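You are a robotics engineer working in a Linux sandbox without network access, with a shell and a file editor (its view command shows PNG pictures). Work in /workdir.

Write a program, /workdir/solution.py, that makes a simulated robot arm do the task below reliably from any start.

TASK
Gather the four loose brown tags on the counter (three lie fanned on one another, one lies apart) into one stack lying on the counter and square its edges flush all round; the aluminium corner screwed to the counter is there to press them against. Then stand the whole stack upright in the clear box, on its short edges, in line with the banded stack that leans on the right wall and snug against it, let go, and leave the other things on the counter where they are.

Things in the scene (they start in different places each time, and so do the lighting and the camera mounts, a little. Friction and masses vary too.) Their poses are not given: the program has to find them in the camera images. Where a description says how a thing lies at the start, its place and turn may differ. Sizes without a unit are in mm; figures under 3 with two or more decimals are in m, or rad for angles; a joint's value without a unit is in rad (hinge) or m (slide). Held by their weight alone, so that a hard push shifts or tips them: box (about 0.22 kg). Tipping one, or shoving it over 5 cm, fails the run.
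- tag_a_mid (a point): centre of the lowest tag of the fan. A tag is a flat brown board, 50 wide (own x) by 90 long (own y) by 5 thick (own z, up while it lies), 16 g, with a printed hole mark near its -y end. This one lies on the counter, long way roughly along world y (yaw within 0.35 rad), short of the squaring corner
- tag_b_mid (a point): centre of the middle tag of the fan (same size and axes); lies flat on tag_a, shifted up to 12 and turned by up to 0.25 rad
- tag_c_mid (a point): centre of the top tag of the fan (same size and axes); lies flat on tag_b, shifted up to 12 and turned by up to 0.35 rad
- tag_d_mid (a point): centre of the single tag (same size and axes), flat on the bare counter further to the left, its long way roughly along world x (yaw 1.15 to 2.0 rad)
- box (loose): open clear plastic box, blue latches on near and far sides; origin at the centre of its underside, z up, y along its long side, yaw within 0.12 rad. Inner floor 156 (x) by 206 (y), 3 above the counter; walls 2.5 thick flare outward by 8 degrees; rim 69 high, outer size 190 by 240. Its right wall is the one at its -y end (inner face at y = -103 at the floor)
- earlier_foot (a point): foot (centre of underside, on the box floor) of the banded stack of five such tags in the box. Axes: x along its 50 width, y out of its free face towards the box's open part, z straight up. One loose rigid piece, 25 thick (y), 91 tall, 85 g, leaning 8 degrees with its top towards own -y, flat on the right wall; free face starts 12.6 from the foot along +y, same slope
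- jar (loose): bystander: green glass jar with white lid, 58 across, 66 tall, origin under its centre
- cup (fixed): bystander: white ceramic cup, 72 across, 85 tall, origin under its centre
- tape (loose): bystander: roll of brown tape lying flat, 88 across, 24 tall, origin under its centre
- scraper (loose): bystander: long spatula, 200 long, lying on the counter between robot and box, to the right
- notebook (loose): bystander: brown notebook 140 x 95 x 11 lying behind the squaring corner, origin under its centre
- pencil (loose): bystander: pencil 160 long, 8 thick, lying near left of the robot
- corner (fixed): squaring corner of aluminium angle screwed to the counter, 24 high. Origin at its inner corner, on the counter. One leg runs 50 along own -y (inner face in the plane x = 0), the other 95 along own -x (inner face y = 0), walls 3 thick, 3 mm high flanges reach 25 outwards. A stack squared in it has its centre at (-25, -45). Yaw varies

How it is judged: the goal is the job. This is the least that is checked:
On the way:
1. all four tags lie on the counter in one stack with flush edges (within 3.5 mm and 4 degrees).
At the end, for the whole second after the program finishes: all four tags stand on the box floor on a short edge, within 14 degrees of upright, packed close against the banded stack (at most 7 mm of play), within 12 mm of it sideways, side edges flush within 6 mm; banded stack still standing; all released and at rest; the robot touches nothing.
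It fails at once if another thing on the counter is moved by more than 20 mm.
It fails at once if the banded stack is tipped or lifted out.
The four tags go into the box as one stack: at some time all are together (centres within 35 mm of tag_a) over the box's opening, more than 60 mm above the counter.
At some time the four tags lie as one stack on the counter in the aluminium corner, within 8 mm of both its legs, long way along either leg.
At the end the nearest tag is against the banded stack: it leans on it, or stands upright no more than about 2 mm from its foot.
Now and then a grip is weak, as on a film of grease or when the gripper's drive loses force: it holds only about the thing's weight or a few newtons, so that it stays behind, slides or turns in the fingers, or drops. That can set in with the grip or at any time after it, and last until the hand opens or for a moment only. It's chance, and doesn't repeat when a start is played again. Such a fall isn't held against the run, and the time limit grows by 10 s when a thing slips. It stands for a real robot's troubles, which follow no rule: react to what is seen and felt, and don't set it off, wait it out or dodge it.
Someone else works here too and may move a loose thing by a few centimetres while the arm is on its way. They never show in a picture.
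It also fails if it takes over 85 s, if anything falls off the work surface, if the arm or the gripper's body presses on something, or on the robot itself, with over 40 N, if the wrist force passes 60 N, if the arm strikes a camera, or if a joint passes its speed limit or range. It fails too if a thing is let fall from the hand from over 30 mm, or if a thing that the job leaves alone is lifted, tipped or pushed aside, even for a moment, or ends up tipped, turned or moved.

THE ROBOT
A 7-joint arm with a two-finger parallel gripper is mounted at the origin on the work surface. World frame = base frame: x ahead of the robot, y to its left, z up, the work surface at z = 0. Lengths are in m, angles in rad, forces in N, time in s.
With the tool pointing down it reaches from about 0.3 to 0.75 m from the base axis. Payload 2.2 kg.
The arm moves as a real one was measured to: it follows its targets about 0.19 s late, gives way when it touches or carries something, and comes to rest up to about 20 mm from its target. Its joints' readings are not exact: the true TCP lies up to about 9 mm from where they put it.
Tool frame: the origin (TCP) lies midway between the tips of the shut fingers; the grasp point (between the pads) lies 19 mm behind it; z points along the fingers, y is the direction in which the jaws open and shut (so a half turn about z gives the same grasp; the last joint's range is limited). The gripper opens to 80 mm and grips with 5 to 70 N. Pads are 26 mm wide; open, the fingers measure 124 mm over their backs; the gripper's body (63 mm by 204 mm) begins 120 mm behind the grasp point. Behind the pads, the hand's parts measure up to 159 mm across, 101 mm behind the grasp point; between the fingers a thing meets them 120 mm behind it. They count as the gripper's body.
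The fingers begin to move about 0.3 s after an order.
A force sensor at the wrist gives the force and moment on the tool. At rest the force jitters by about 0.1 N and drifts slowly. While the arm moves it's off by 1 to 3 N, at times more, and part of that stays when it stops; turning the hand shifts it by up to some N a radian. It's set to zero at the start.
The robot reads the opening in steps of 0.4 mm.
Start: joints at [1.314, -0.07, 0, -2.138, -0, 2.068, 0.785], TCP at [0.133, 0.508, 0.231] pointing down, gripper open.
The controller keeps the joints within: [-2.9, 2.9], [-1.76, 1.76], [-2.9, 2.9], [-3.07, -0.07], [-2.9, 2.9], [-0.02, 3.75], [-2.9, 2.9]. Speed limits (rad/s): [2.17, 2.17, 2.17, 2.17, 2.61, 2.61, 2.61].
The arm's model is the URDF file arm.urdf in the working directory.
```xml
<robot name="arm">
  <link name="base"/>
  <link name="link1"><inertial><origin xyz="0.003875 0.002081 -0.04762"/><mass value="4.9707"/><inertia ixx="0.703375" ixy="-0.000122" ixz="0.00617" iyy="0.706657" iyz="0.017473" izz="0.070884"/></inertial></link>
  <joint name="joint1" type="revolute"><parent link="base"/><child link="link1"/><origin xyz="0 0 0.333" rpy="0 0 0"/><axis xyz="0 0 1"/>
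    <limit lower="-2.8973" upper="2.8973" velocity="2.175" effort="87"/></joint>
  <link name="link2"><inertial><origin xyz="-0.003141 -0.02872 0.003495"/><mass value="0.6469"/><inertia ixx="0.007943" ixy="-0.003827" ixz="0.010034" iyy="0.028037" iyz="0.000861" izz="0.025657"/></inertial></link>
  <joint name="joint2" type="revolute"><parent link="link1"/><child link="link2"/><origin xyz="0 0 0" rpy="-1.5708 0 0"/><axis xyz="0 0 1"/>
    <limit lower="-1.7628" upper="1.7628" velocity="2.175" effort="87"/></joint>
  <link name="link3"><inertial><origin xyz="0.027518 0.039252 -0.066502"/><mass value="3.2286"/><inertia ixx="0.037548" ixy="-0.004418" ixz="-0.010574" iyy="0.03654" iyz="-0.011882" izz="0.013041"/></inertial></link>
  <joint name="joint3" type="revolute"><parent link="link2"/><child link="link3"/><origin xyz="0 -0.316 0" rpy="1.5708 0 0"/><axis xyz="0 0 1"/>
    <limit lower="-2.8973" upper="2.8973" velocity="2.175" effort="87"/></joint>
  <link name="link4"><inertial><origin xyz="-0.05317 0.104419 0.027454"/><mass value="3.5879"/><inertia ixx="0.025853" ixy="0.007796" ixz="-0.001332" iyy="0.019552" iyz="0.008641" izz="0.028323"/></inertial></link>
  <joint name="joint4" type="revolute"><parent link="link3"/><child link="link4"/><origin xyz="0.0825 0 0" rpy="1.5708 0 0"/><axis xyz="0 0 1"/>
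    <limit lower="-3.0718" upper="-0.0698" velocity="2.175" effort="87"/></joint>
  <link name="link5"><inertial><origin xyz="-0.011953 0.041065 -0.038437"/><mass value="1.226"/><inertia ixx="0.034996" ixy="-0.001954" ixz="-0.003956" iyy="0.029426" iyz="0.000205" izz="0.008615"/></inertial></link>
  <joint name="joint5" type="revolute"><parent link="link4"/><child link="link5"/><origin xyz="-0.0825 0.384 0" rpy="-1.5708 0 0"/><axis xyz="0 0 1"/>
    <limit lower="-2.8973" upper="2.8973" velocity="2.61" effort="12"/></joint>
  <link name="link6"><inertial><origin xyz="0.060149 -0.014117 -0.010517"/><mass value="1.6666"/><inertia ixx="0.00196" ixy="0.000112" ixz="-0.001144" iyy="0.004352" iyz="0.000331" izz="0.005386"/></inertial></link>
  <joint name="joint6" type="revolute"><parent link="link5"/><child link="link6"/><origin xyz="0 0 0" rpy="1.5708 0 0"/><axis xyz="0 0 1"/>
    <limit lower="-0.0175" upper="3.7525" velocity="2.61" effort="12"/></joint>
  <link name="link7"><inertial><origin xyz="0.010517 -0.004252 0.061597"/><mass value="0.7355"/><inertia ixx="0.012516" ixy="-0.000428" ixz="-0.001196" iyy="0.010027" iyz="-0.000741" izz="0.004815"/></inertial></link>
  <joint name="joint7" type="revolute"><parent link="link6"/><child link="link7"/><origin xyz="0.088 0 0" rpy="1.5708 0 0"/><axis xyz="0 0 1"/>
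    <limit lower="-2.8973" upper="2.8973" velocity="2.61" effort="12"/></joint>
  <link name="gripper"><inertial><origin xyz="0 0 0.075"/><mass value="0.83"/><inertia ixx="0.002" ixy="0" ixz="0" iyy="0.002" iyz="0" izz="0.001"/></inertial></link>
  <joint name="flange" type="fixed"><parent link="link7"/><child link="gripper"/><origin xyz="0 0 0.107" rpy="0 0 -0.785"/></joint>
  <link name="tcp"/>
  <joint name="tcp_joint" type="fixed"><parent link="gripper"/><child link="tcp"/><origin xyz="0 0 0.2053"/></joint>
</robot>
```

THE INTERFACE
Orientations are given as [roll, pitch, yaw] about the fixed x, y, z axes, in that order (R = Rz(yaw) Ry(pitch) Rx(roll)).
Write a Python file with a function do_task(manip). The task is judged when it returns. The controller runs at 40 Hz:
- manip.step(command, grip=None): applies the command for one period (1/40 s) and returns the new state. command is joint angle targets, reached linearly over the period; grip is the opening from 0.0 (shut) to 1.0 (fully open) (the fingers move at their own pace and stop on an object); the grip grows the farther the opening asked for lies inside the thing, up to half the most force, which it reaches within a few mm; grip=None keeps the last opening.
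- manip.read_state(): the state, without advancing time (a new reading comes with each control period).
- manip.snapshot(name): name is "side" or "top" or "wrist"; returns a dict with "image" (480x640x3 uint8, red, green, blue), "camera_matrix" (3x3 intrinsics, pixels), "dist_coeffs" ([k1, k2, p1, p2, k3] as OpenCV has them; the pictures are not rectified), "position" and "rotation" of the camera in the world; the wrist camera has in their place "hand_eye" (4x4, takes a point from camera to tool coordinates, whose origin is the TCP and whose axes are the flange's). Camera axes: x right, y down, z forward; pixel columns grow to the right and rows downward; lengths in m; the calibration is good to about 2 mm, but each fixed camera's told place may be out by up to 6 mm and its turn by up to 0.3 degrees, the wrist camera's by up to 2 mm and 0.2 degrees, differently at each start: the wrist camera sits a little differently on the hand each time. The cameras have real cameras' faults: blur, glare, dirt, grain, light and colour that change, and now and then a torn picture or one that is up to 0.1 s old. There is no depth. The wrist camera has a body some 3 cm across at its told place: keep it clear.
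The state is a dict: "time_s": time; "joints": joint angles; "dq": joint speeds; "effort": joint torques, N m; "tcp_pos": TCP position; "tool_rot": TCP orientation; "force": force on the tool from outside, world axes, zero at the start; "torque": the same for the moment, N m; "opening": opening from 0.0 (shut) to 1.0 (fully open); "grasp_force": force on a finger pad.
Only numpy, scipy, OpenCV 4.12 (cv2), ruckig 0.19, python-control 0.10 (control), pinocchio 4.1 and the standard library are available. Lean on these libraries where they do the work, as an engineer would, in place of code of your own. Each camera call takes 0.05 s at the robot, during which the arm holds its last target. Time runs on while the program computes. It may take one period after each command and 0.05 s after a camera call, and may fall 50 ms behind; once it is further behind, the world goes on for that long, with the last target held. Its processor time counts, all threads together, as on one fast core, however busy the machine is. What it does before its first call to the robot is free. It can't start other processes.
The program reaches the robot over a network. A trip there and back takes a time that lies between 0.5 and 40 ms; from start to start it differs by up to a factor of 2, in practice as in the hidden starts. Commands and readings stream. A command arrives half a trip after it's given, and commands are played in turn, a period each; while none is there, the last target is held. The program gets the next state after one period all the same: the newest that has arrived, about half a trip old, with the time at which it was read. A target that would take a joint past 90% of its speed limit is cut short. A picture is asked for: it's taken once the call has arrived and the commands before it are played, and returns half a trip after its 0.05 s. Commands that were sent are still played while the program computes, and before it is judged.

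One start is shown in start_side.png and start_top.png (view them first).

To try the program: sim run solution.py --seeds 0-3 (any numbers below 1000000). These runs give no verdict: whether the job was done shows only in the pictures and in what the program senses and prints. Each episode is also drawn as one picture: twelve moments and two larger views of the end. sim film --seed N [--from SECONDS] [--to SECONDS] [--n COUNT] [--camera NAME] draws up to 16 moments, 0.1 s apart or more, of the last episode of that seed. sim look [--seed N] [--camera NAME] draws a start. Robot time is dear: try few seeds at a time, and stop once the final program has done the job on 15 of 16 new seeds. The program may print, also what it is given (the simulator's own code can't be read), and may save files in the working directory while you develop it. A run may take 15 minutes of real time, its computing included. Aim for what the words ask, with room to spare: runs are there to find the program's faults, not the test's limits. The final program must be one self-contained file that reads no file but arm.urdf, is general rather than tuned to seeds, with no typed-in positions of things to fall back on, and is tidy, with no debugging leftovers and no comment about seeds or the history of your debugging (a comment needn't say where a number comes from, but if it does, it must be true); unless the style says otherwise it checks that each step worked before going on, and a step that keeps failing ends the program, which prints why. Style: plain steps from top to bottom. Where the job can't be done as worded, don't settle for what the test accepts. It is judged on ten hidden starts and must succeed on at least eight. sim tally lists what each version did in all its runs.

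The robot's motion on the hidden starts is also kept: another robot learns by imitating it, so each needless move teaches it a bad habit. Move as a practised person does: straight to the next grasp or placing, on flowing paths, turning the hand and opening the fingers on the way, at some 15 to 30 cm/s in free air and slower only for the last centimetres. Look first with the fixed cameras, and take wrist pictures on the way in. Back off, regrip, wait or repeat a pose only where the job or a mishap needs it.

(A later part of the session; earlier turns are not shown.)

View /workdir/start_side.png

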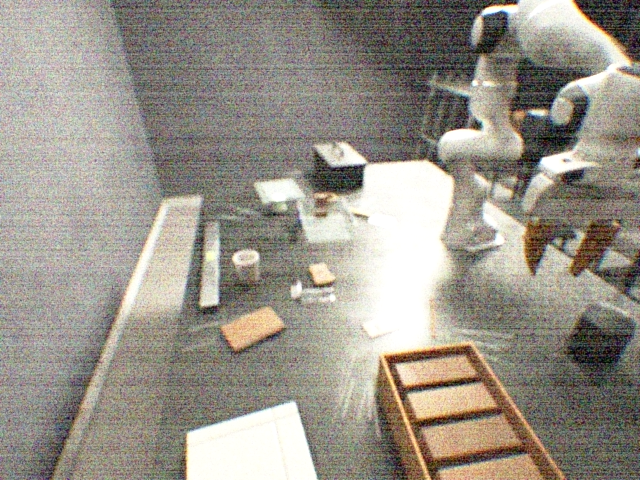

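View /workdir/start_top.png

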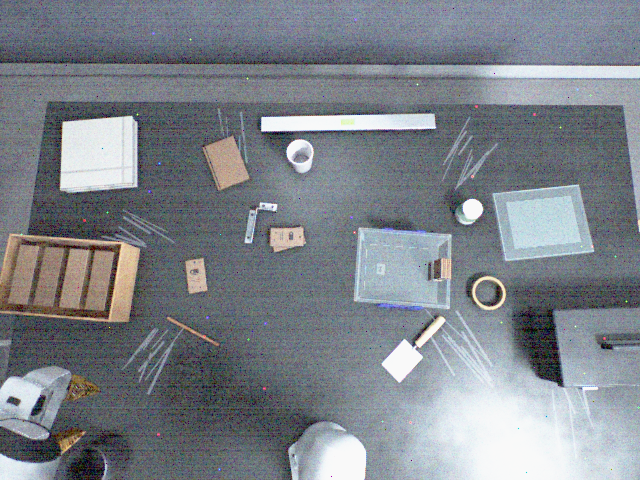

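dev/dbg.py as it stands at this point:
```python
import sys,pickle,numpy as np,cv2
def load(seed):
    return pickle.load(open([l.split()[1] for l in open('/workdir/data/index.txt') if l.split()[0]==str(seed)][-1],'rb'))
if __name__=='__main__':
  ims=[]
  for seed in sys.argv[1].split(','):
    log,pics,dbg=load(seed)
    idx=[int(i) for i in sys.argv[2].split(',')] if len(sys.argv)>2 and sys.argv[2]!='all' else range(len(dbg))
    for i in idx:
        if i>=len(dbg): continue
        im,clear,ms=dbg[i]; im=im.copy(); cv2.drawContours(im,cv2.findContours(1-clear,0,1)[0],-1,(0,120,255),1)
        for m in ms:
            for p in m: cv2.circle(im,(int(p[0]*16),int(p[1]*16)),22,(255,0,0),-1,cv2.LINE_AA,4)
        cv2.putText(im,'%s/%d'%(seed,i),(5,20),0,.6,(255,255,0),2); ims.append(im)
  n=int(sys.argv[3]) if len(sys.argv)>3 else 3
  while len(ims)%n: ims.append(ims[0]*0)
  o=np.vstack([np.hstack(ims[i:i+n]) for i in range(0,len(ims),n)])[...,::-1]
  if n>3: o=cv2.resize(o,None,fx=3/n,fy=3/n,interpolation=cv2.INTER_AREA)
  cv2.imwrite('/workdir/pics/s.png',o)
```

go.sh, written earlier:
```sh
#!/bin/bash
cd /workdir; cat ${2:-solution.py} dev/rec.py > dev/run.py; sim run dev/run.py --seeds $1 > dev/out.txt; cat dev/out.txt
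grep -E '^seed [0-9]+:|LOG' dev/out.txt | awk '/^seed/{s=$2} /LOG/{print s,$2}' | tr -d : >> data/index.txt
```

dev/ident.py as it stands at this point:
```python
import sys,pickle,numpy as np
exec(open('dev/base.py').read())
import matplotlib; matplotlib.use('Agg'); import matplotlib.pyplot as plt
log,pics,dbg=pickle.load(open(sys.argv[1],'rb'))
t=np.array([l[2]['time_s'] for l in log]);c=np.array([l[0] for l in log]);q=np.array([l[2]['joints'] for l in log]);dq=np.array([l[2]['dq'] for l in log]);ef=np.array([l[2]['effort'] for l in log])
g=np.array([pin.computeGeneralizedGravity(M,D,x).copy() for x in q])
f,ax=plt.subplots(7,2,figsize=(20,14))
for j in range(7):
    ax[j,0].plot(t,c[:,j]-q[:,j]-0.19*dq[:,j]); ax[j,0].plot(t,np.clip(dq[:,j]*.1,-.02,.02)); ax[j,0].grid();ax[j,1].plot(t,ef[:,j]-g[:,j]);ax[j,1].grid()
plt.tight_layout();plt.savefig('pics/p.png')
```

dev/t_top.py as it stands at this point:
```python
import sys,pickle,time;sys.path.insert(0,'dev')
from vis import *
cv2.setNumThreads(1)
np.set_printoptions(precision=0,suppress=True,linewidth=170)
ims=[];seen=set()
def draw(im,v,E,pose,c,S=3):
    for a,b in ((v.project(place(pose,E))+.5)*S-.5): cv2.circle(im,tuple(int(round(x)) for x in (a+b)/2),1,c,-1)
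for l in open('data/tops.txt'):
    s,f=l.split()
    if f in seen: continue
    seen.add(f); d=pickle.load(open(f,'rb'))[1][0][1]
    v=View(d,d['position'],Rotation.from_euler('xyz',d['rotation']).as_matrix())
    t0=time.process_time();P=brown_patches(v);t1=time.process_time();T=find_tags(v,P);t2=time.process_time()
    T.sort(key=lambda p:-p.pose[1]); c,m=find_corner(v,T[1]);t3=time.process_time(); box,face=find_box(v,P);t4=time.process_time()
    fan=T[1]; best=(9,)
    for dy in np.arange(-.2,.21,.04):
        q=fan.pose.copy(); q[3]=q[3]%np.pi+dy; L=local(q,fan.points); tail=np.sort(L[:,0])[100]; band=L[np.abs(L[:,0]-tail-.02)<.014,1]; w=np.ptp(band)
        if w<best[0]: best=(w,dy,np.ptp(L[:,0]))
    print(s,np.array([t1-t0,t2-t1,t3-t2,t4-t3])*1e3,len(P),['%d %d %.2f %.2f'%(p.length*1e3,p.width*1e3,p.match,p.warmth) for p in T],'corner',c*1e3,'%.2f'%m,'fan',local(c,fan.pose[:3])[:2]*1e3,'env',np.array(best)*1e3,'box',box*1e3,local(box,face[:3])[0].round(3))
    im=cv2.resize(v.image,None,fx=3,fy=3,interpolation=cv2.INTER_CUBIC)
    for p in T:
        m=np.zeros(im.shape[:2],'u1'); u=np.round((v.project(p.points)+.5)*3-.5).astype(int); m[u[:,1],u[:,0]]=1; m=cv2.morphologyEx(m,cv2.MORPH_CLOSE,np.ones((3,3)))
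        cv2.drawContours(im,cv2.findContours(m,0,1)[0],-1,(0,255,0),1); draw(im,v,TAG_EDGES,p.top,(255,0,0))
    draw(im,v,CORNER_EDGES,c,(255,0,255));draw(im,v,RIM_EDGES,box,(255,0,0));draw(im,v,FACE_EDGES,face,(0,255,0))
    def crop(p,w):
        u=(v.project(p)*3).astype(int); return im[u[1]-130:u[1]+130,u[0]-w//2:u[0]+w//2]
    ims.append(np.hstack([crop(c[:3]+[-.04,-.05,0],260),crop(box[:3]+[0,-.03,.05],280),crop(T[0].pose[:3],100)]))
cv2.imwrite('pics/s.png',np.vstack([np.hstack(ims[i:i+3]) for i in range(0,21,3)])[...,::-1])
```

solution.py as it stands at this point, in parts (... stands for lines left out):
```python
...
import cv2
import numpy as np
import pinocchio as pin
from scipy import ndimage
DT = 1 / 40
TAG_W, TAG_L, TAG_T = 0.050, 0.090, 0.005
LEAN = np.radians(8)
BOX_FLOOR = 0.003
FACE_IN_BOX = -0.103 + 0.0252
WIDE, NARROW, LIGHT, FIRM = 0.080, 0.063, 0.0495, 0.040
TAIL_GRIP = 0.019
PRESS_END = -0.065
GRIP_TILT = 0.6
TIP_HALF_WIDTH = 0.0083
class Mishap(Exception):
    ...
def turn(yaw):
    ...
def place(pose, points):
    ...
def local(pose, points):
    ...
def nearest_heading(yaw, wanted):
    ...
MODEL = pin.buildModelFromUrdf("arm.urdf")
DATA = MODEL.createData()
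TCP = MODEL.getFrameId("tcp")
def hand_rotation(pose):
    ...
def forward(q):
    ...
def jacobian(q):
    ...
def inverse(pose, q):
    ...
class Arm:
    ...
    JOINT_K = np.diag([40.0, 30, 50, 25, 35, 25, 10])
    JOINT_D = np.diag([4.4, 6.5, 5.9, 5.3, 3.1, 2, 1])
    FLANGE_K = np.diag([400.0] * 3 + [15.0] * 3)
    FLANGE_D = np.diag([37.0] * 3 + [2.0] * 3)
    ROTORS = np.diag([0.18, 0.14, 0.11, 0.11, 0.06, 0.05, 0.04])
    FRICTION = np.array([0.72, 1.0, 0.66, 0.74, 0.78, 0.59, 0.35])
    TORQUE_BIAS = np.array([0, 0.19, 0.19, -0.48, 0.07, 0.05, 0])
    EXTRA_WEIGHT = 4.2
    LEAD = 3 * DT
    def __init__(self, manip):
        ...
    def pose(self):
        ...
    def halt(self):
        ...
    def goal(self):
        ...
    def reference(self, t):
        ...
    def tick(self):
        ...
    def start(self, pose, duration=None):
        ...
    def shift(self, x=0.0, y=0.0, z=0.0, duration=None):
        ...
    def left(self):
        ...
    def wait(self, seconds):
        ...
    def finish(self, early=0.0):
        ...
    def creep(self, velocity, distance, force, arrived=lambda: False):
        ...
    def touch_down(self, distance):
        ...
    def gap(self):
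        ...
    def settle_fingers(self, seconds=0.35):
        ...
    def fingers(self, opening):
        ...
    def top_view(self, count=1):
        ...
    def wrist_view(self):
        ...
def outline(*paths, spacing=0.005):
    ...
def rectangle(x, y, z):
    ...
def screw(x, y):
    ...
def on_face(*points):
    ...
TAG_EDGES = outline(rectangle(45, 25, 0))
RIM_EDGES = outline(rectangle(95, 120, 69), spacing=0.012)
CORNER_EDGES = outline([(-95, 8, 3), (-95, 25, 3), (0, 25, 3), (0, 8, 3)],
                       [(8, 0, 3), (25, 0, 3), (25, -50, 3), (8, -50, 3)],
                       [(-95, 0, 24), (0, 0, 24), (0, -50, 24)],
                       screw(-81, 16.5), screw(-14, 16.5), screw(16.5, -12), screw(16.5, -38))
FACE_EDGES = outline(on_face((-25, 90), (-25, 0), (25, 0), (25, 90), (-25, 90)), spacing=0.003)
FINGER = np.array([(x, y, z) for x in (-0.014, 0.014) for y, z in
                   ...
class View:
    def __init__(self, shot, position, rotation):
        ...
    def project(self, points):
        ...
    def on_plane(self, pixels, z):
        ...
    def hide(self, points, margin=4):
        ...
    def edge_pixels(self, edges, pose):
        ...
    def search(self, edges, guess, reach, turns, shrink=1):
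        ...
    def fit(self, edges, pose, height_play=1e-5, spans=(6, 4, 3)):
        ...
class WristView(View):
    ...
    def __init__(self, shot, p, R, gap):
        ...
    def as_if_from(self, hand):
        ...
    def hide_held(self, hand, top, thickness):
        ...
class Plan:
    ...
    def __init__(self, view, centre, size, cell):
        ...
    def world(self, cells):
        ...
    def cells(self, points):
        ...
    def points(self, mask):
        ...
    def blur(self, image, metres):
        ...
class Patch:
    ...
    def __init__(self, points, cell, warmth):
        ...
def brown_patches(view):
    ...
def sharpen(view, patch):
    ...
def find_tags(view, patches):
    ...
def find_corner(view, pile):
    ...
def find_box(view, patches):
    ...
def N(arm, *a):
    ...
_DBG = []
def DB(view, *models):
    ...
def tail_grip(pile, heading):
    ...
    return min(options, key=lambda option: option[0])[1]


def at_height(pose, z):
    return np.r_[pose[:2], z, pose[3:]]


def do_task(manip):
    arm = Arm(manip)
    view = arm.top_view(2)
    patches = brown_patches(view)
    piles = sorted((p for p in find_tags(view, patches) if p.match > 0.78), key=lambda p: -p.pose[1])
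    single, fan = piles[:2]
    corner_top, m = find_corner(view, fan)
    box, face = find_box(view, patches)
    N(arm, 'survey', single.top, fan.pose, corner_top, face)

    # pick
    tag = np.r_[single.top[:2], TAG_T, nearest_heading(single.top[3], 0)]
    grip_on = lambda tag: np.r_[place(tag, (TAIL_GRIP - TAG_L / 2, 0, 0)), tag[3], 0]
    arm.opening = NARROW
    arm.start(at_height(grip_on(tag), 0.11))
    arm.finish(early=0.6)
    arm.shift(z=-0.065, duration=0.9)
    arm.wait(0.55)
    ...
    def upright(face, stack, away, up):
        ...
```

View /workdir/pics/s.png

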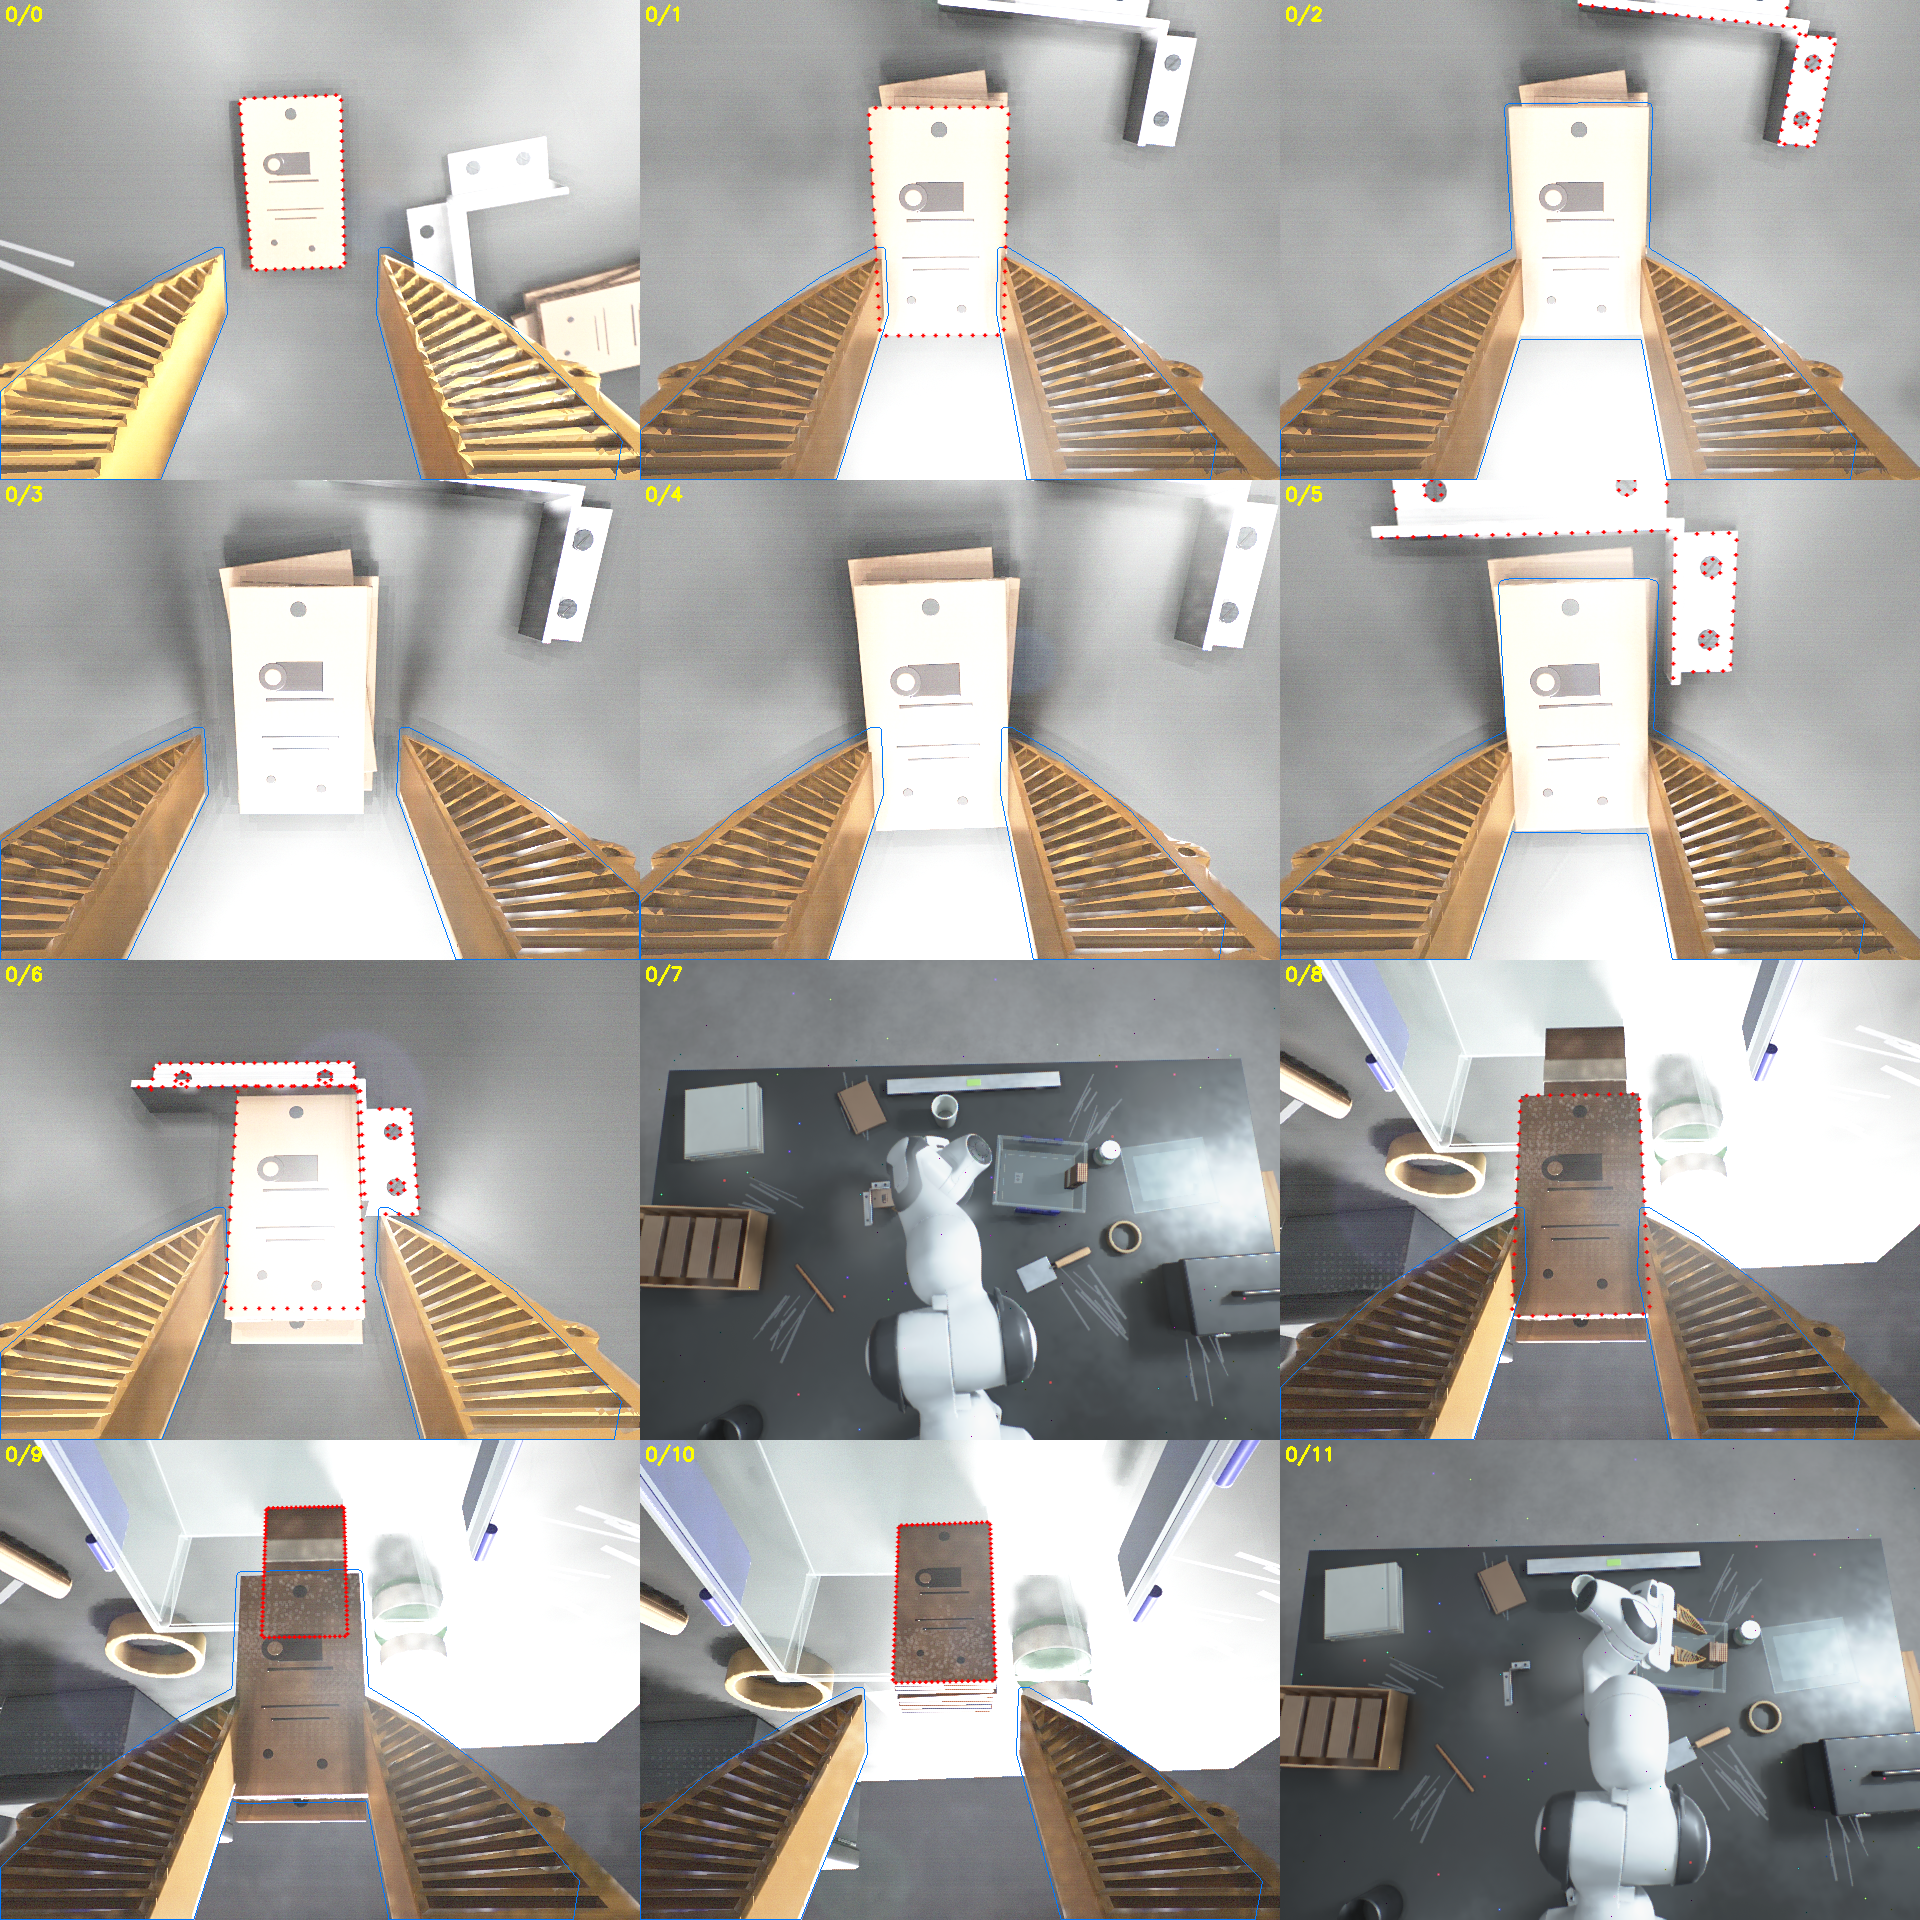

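```bash
cd /workdir; sim film --seed 0 --from 9.4 --to 12.4 --n 12 --camera wrist; sim film --seed 1 --from 1.5 --to 3.7 --n 12 --camera side
cat > dev/tr.py <<'E'
import sys;sys.path.insert(0,'dev');sys.path.insert(0,'.')
from dbg import load
import numpy as np,matplotlib; matplotlib.use('Agg'); import matplotlib.pyplot as plt
seeds=sys.argv[1].split(',')
f,ax=plt.subplots(4,len(seeds),figsize=(20,13),squeeze=False,sharex='col')
for k,s in enumerate(seeds):
    log,pics,_=load(s); S=[l[2] for l in log]; g=lambda n:np.array([x[n] for x in S]); t=g('time_s')
    m=(t>float(sys.argv[2]))&(t<float(sys.argv[3])) if len(sys.argv)>2 else t>-1
    p=g('tcp_pos'); v=np.gradient(p,t,axis=0)
    ax[0,k].plot(t[m],p[m,2]*1e3); ax[0,k].set_title(s); ax[1,k].plot(t[m],v[m]); ax[1,k].plot(t[m],np.linalg.norm(v[m],axis=1),'k'); ax[2,k].plot(t[m],g('force')[m]); ax[3,k].plot(t[m],g('opening')[m]*80,t[m],g('grasp_force')[m],t[m],np.array([l[1] for l in log])[m]*80)
    for a in ax[:,k]: a.grid()
plt.tight_layout();plt.savefig('pics/p.png')
E
python3 dev/tr.py 0,1
```

View /workdir/pics/p.png

```text
picture: /workdir/pics/part_0_0.png
picture: /workdir/pics/part_1_1.png
```

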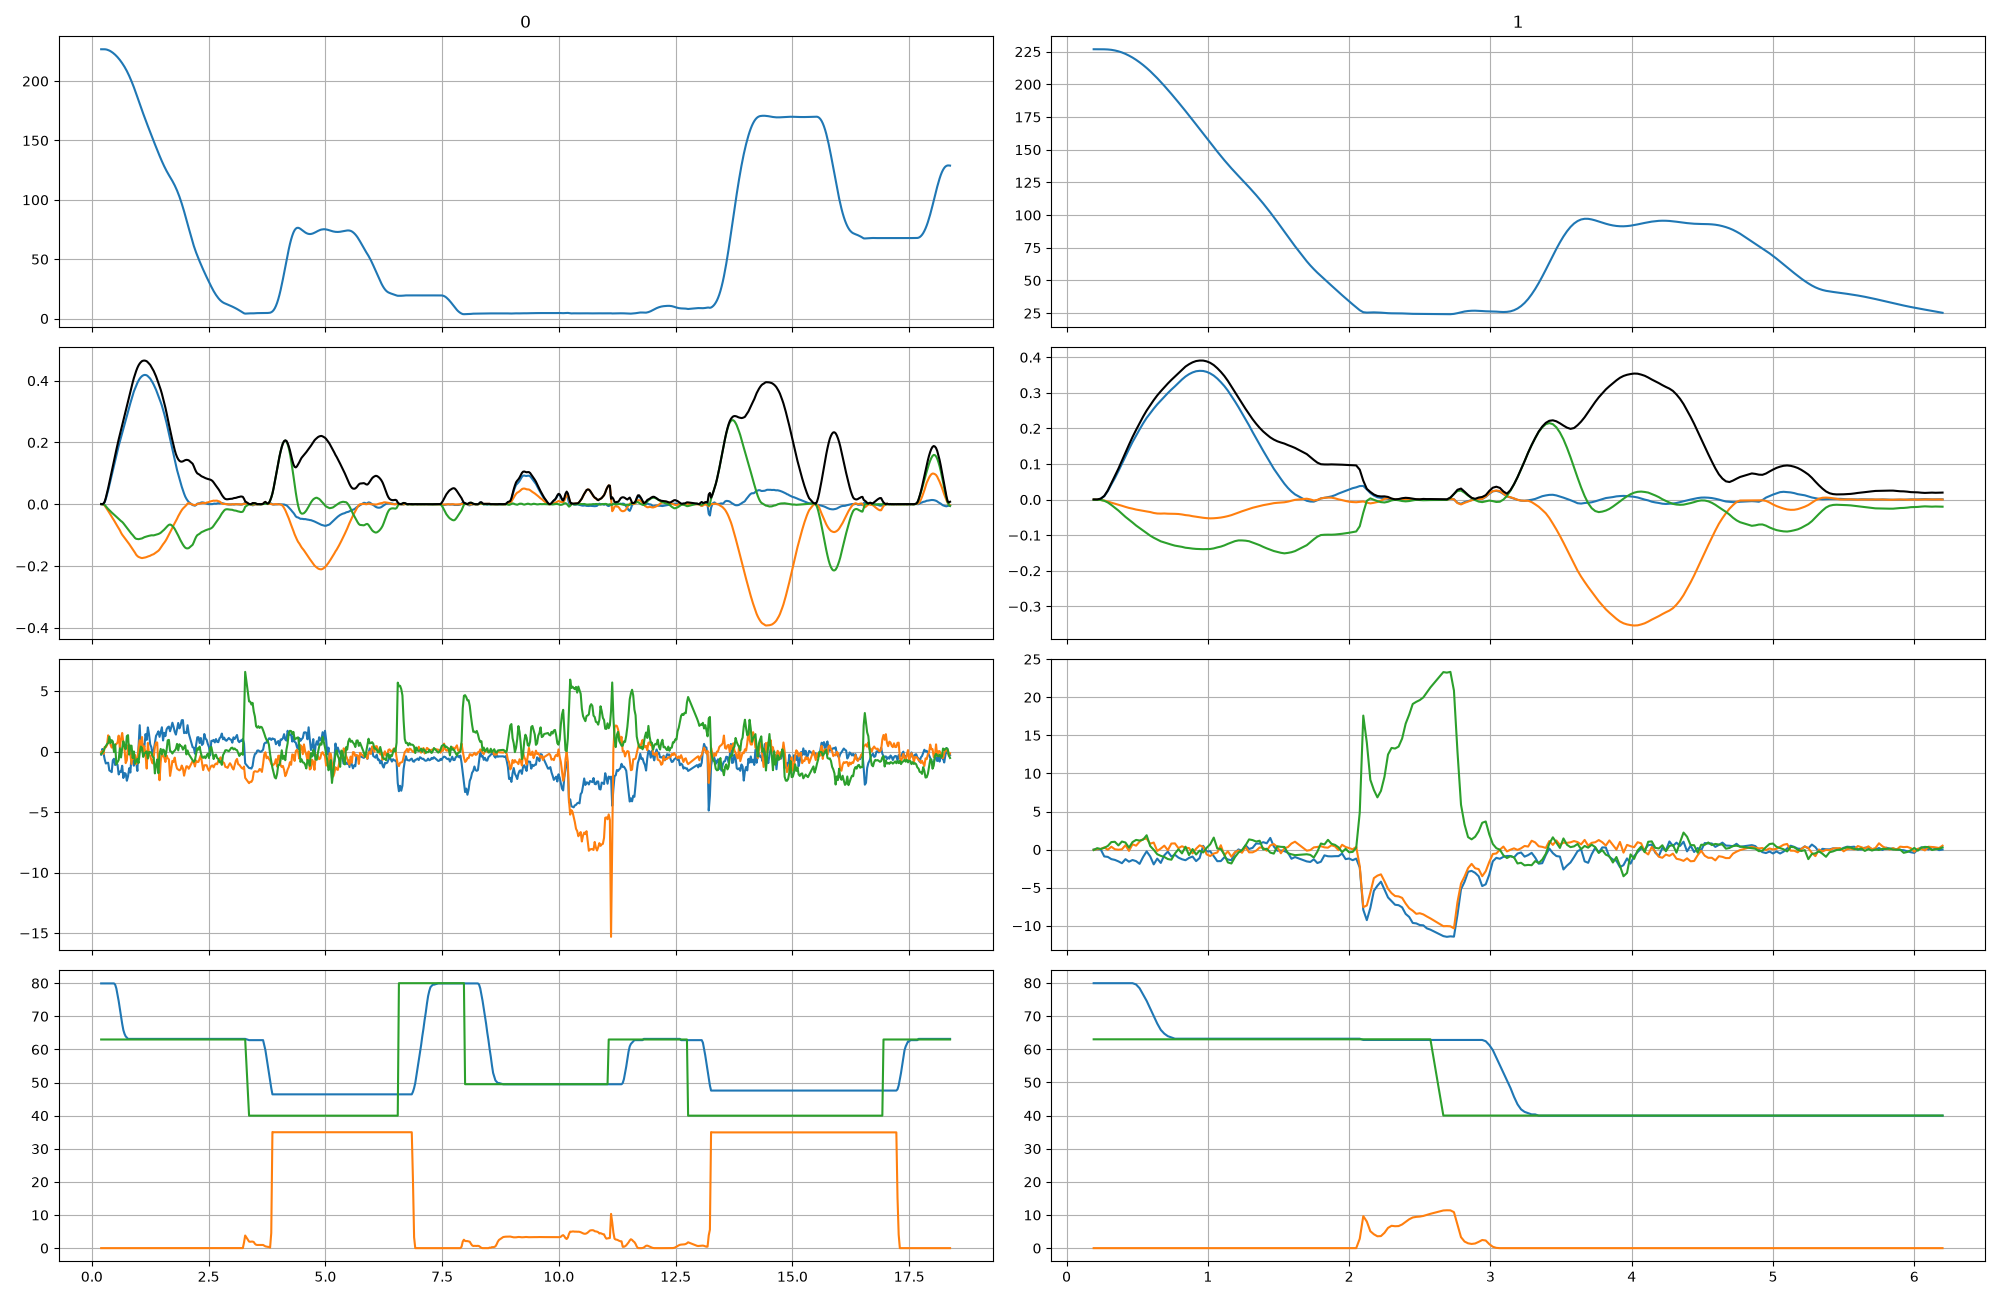

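View /workdir/pics/part_0_0.png

View /workdir/pics/part_1_1.png

```bash
cd /workdir; python3 dev/dbg.py 1; sim film --seed 1 --from 2.3 --to 2.6 --n 2 --camera wrist
```

View /workdir/pics/s.png

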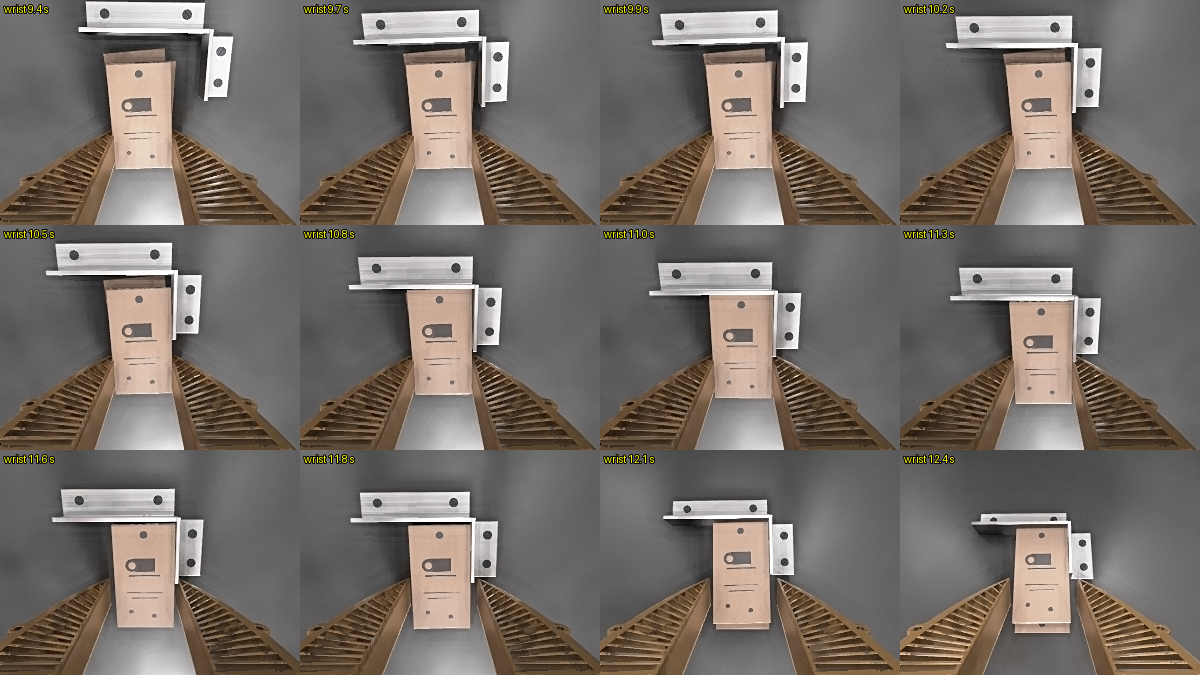

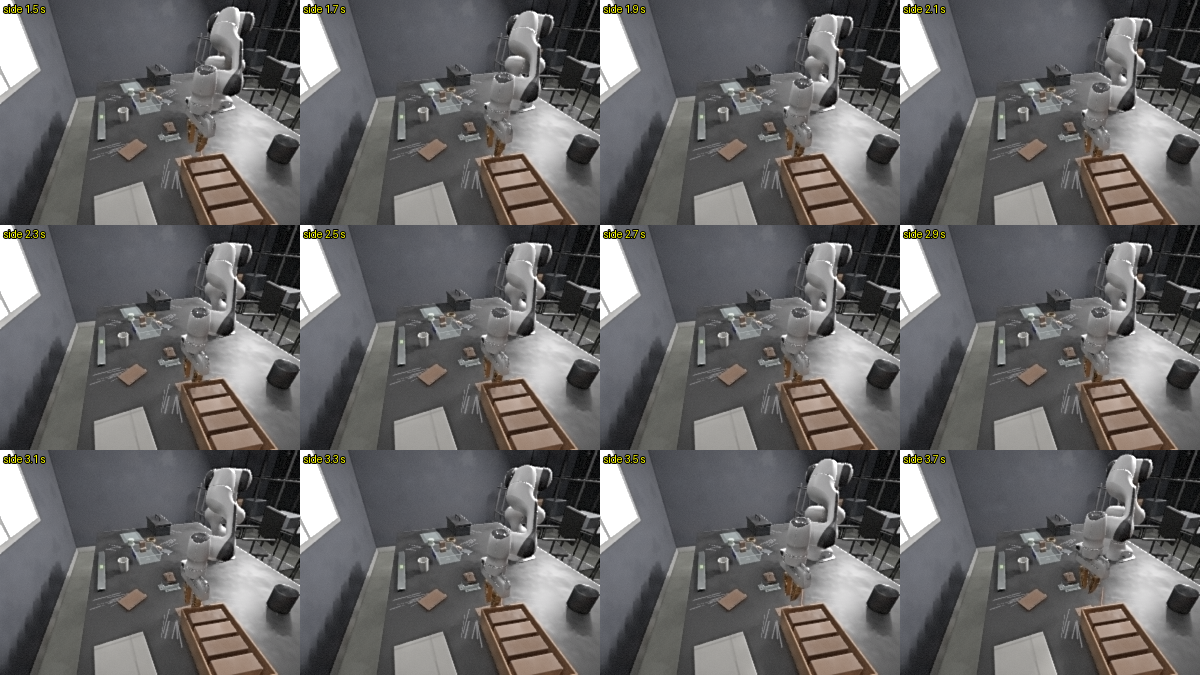

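```text
picture: /workdir/pics/part_2_1.png
```

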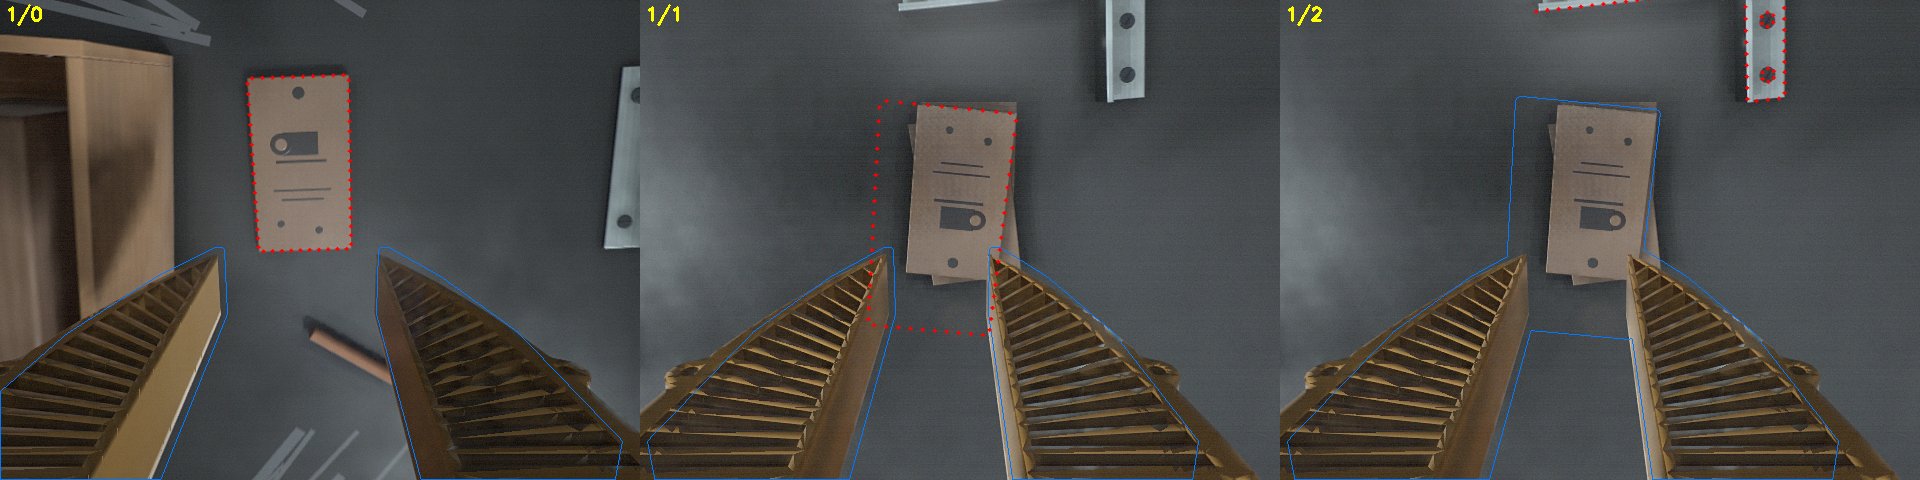

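```bash
cd /workdir; python3 - <<'E'
s=open('solution.py').read()
s=s[:s.index('def do_task')]+'''
def do_task(manip):
    arm=Arm(manip); c=np.array([.5777,.2418,.0042,.105]); arm.opening=.03
    P=lambda y,z:np.r_[place(c,(-.047,y,z)),c[3]+np.pi/2,0]
    arm.start(P(.022,.07)); arm.finish(.2)
    for z in [.022,.020,.0175,.015,.012,.008,.005]:
        arm.start(P(.020,z),.7); arm.finish()
        f=arm.creep(turn(c[3])@(0,-.01,0),.016,3)
        N(arm,f,local(c,arm.pose()[:3]),np.round(arm.state['force'],1).tolist())
        arm.start(P(.02,z),.4); arm.finish(.1)
    arm.start(P(.02,.06)); arm.finish()
'''
open('dev/p5.py','w').write(s)
E
dev/go.sh 0 dev/p5.py; sed -i '$d' data/index.txt
cat > dev/m1.py <<'E'
import sys;sys.path.insert(0,'dev');sys.path.insert(0,'.')
from dbg import load
from solution import *
import pickle
np.set_printoptions(precision=1,suppress=True)
log,pics,_=load(1)
n,d,a,b,k=[p for p in pics if p[0]=='wrist'][0]
p,R=forward(a['joints']); v=WristView(d,p,R,.063); print(p*1e3,v.position*1e3)
print(v.on_plane([(173,57),(173,270)],.004)*1e3)
for z in [.08,.09,.1,.11]: print(z,v.on_plane([(79,45),(86,315)],z)*1e3)
H=d['hand_eye'];K=d['camera_matrix']
for uv in [(380,255),(440,285),(500,320),(555,358),(588,375),(580,392),(639,450)]:
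    r=H[:3,:3]@np.linalg.solve(K,[*uv,1]); print((H[:3,3]+r*(.012-H[0,3])/r[0])*1e3-[0,31.5,0])
print([l[2]['tcp_pos']*1e3 for l in log if 2.05<l[2]['time_s']<2.15])
# distance of the single tag from big brown patches
seen=set()
for l in open('data/tops.txt'):
    s,f=l.split()
    if f in seen: continue
    seen.add(f); d=pickle.load(open(f,'rb'))[1][0][1]
    v=View(d,d['position'],pin.rpy.rpyToMatrix(d['rotation'])); P=brown_patches(v); T=sorted([t for t in find_tags(v,P) if t.match>.78],key=lambda p:-p.pose[1])
    big=[p for p in P if p.area>.009]
    print(s,T[0].pose[:2]*1e3,[(int(p.area*1e6),int(1e3*np.linalg.norm(p.points-T[0].pose[:3],axis=1).min()),int(p.points[:,1].min()*1e3)) for p in big])
E
python3 dev/m1.py
```

```text
seed 0: ran (15.66 s)
  peaks (forces smoothed over 0.04 s; joint_speed as a share of its limit): {'wrist_N': 3.72, 'joint_speed': 0.47}
  printed:
    3.27 True [-46.6, 17.4, 21.8] [-0.6, 3.0, -0.2]
    5.10 True [-46.8, 18.1, 19.8] [-1.3, 3.1, 0.0]
    6.70 True [-46.8, 18.4, 17.1] [-1.4, 3.3, 0.3]
    8.50 True [-46.7, 18.5, 14.7] [-1.1, 3.2, 0.1]
    10.05 True [-46.8, 18.5, 11.9] [-2.3, 3.6, 0.3]
    11.60 True [-46.7, 18.6, 7.8] [-2.4, 3.4, 0.4]
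    13.18 True [-46.6, 18.6, 4.8] [-2.6, 4.3, 0.5]
    LOG /workdir/data/r9222379_84cc.pkl
seed 0 drawn, picture: /workdir/pics/film_34_0.png
1 run
[425.3 465.   76.2] [502.3 461.6 262. ]
[[513.8 534.    4. ]
 [399.6 538.5   4. ]]
0.08 [[513.2 545.6  80. ]
 [409.1 552.   80. ]]
0.09 [[512.6 540.9  90. ]
 [414.2 547.1  90. ]]
0.1 [[512.  536.3 100. ]
 [419.3 542.1 100. ]]
0.11 [[511.4 531.7 110. ]
 [424.4 537.1 110. ]]
[12.  -0.1 -1.9]
[ 12.   16.3 -32.3]
[ 12.   27.3 -57.9]
[ 12.   33.5 -78.3]
[ 12.   37.6 -85.6]
[ 12.   32.4 -92.2]
[  12.    34.  -109.9]
[array([430.5, 465.1,  27.3]), array([431.5, 465. ,  25.7]), array([432.4, 464.8,  25.5])]
0 [594.6 322.1] [(29943, 220, 524), (13500, 157, 205)]
1 [450.5 466.7] [(30726, 66, 530), (13482, 221, 251), (18189, 257, 572)]
4 [527.2 299.6] [(32193, 222, 520), (13509, 159, 182)]
5 [419.8 344.4] [(32409, 182, 518), (13383, 245, 199), (19773, 470, -301), (23949, 348, 554)]
6 [568.8 429.8] [(26433, 116, 524), (13257, 121, 254)]
7 [481.2 454.6] [(32076, 66, 520), (13599, 225, 278)]
8 [499.2 364.9] [(31427, 156, 520), (13266, 158, 236)]
9 [503.  321.9] [(18999, 247, 563), (14067, 150, 202)]
10 [508.6 414. ] [(31427, 107, 520), (13437, 167, 242), (22167, 236, 556)]
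11 [531.2 460.9] [(10701, 149, 245), (18072, 112, 530)]
12 [583.3 380.6] [(29493, 164, 526), (13680, 85, 239)]
13 [485.2 337.3] [(29529, 189, 526), (13230, 163, 229)]
14 [393.5 333.2] [(30861, 200, 526), (13581, 269, 208)]
15 [437.6 423.6] [(31473, 106, 526), (13527, 246, 220)]
16 [500.2 366.3] [(33048, 151, 518), (13356, 151, 232)]
17 [385.2 312.8] [(21375, 263, 569), (13743, 250, 187), (17712, 495, -289), (24372, 393, 556)]
19 [494.5 396.2] [(31230, 131, 526), (13356, 169, 278)]
20 [532.8 287.7] [(31122, 232, 518), (13239, 110, 196), (16379, 307, 550)]
21 [462.  459.2] [(26154, 76, 532), (13500, 259, 220)]
22 [442.8 430.2] [(30141, 93, 520), (13500, 231, 239)]
23 [521.6 350.7] [(32220, 170, 518), (12969, 143, 214)]
```

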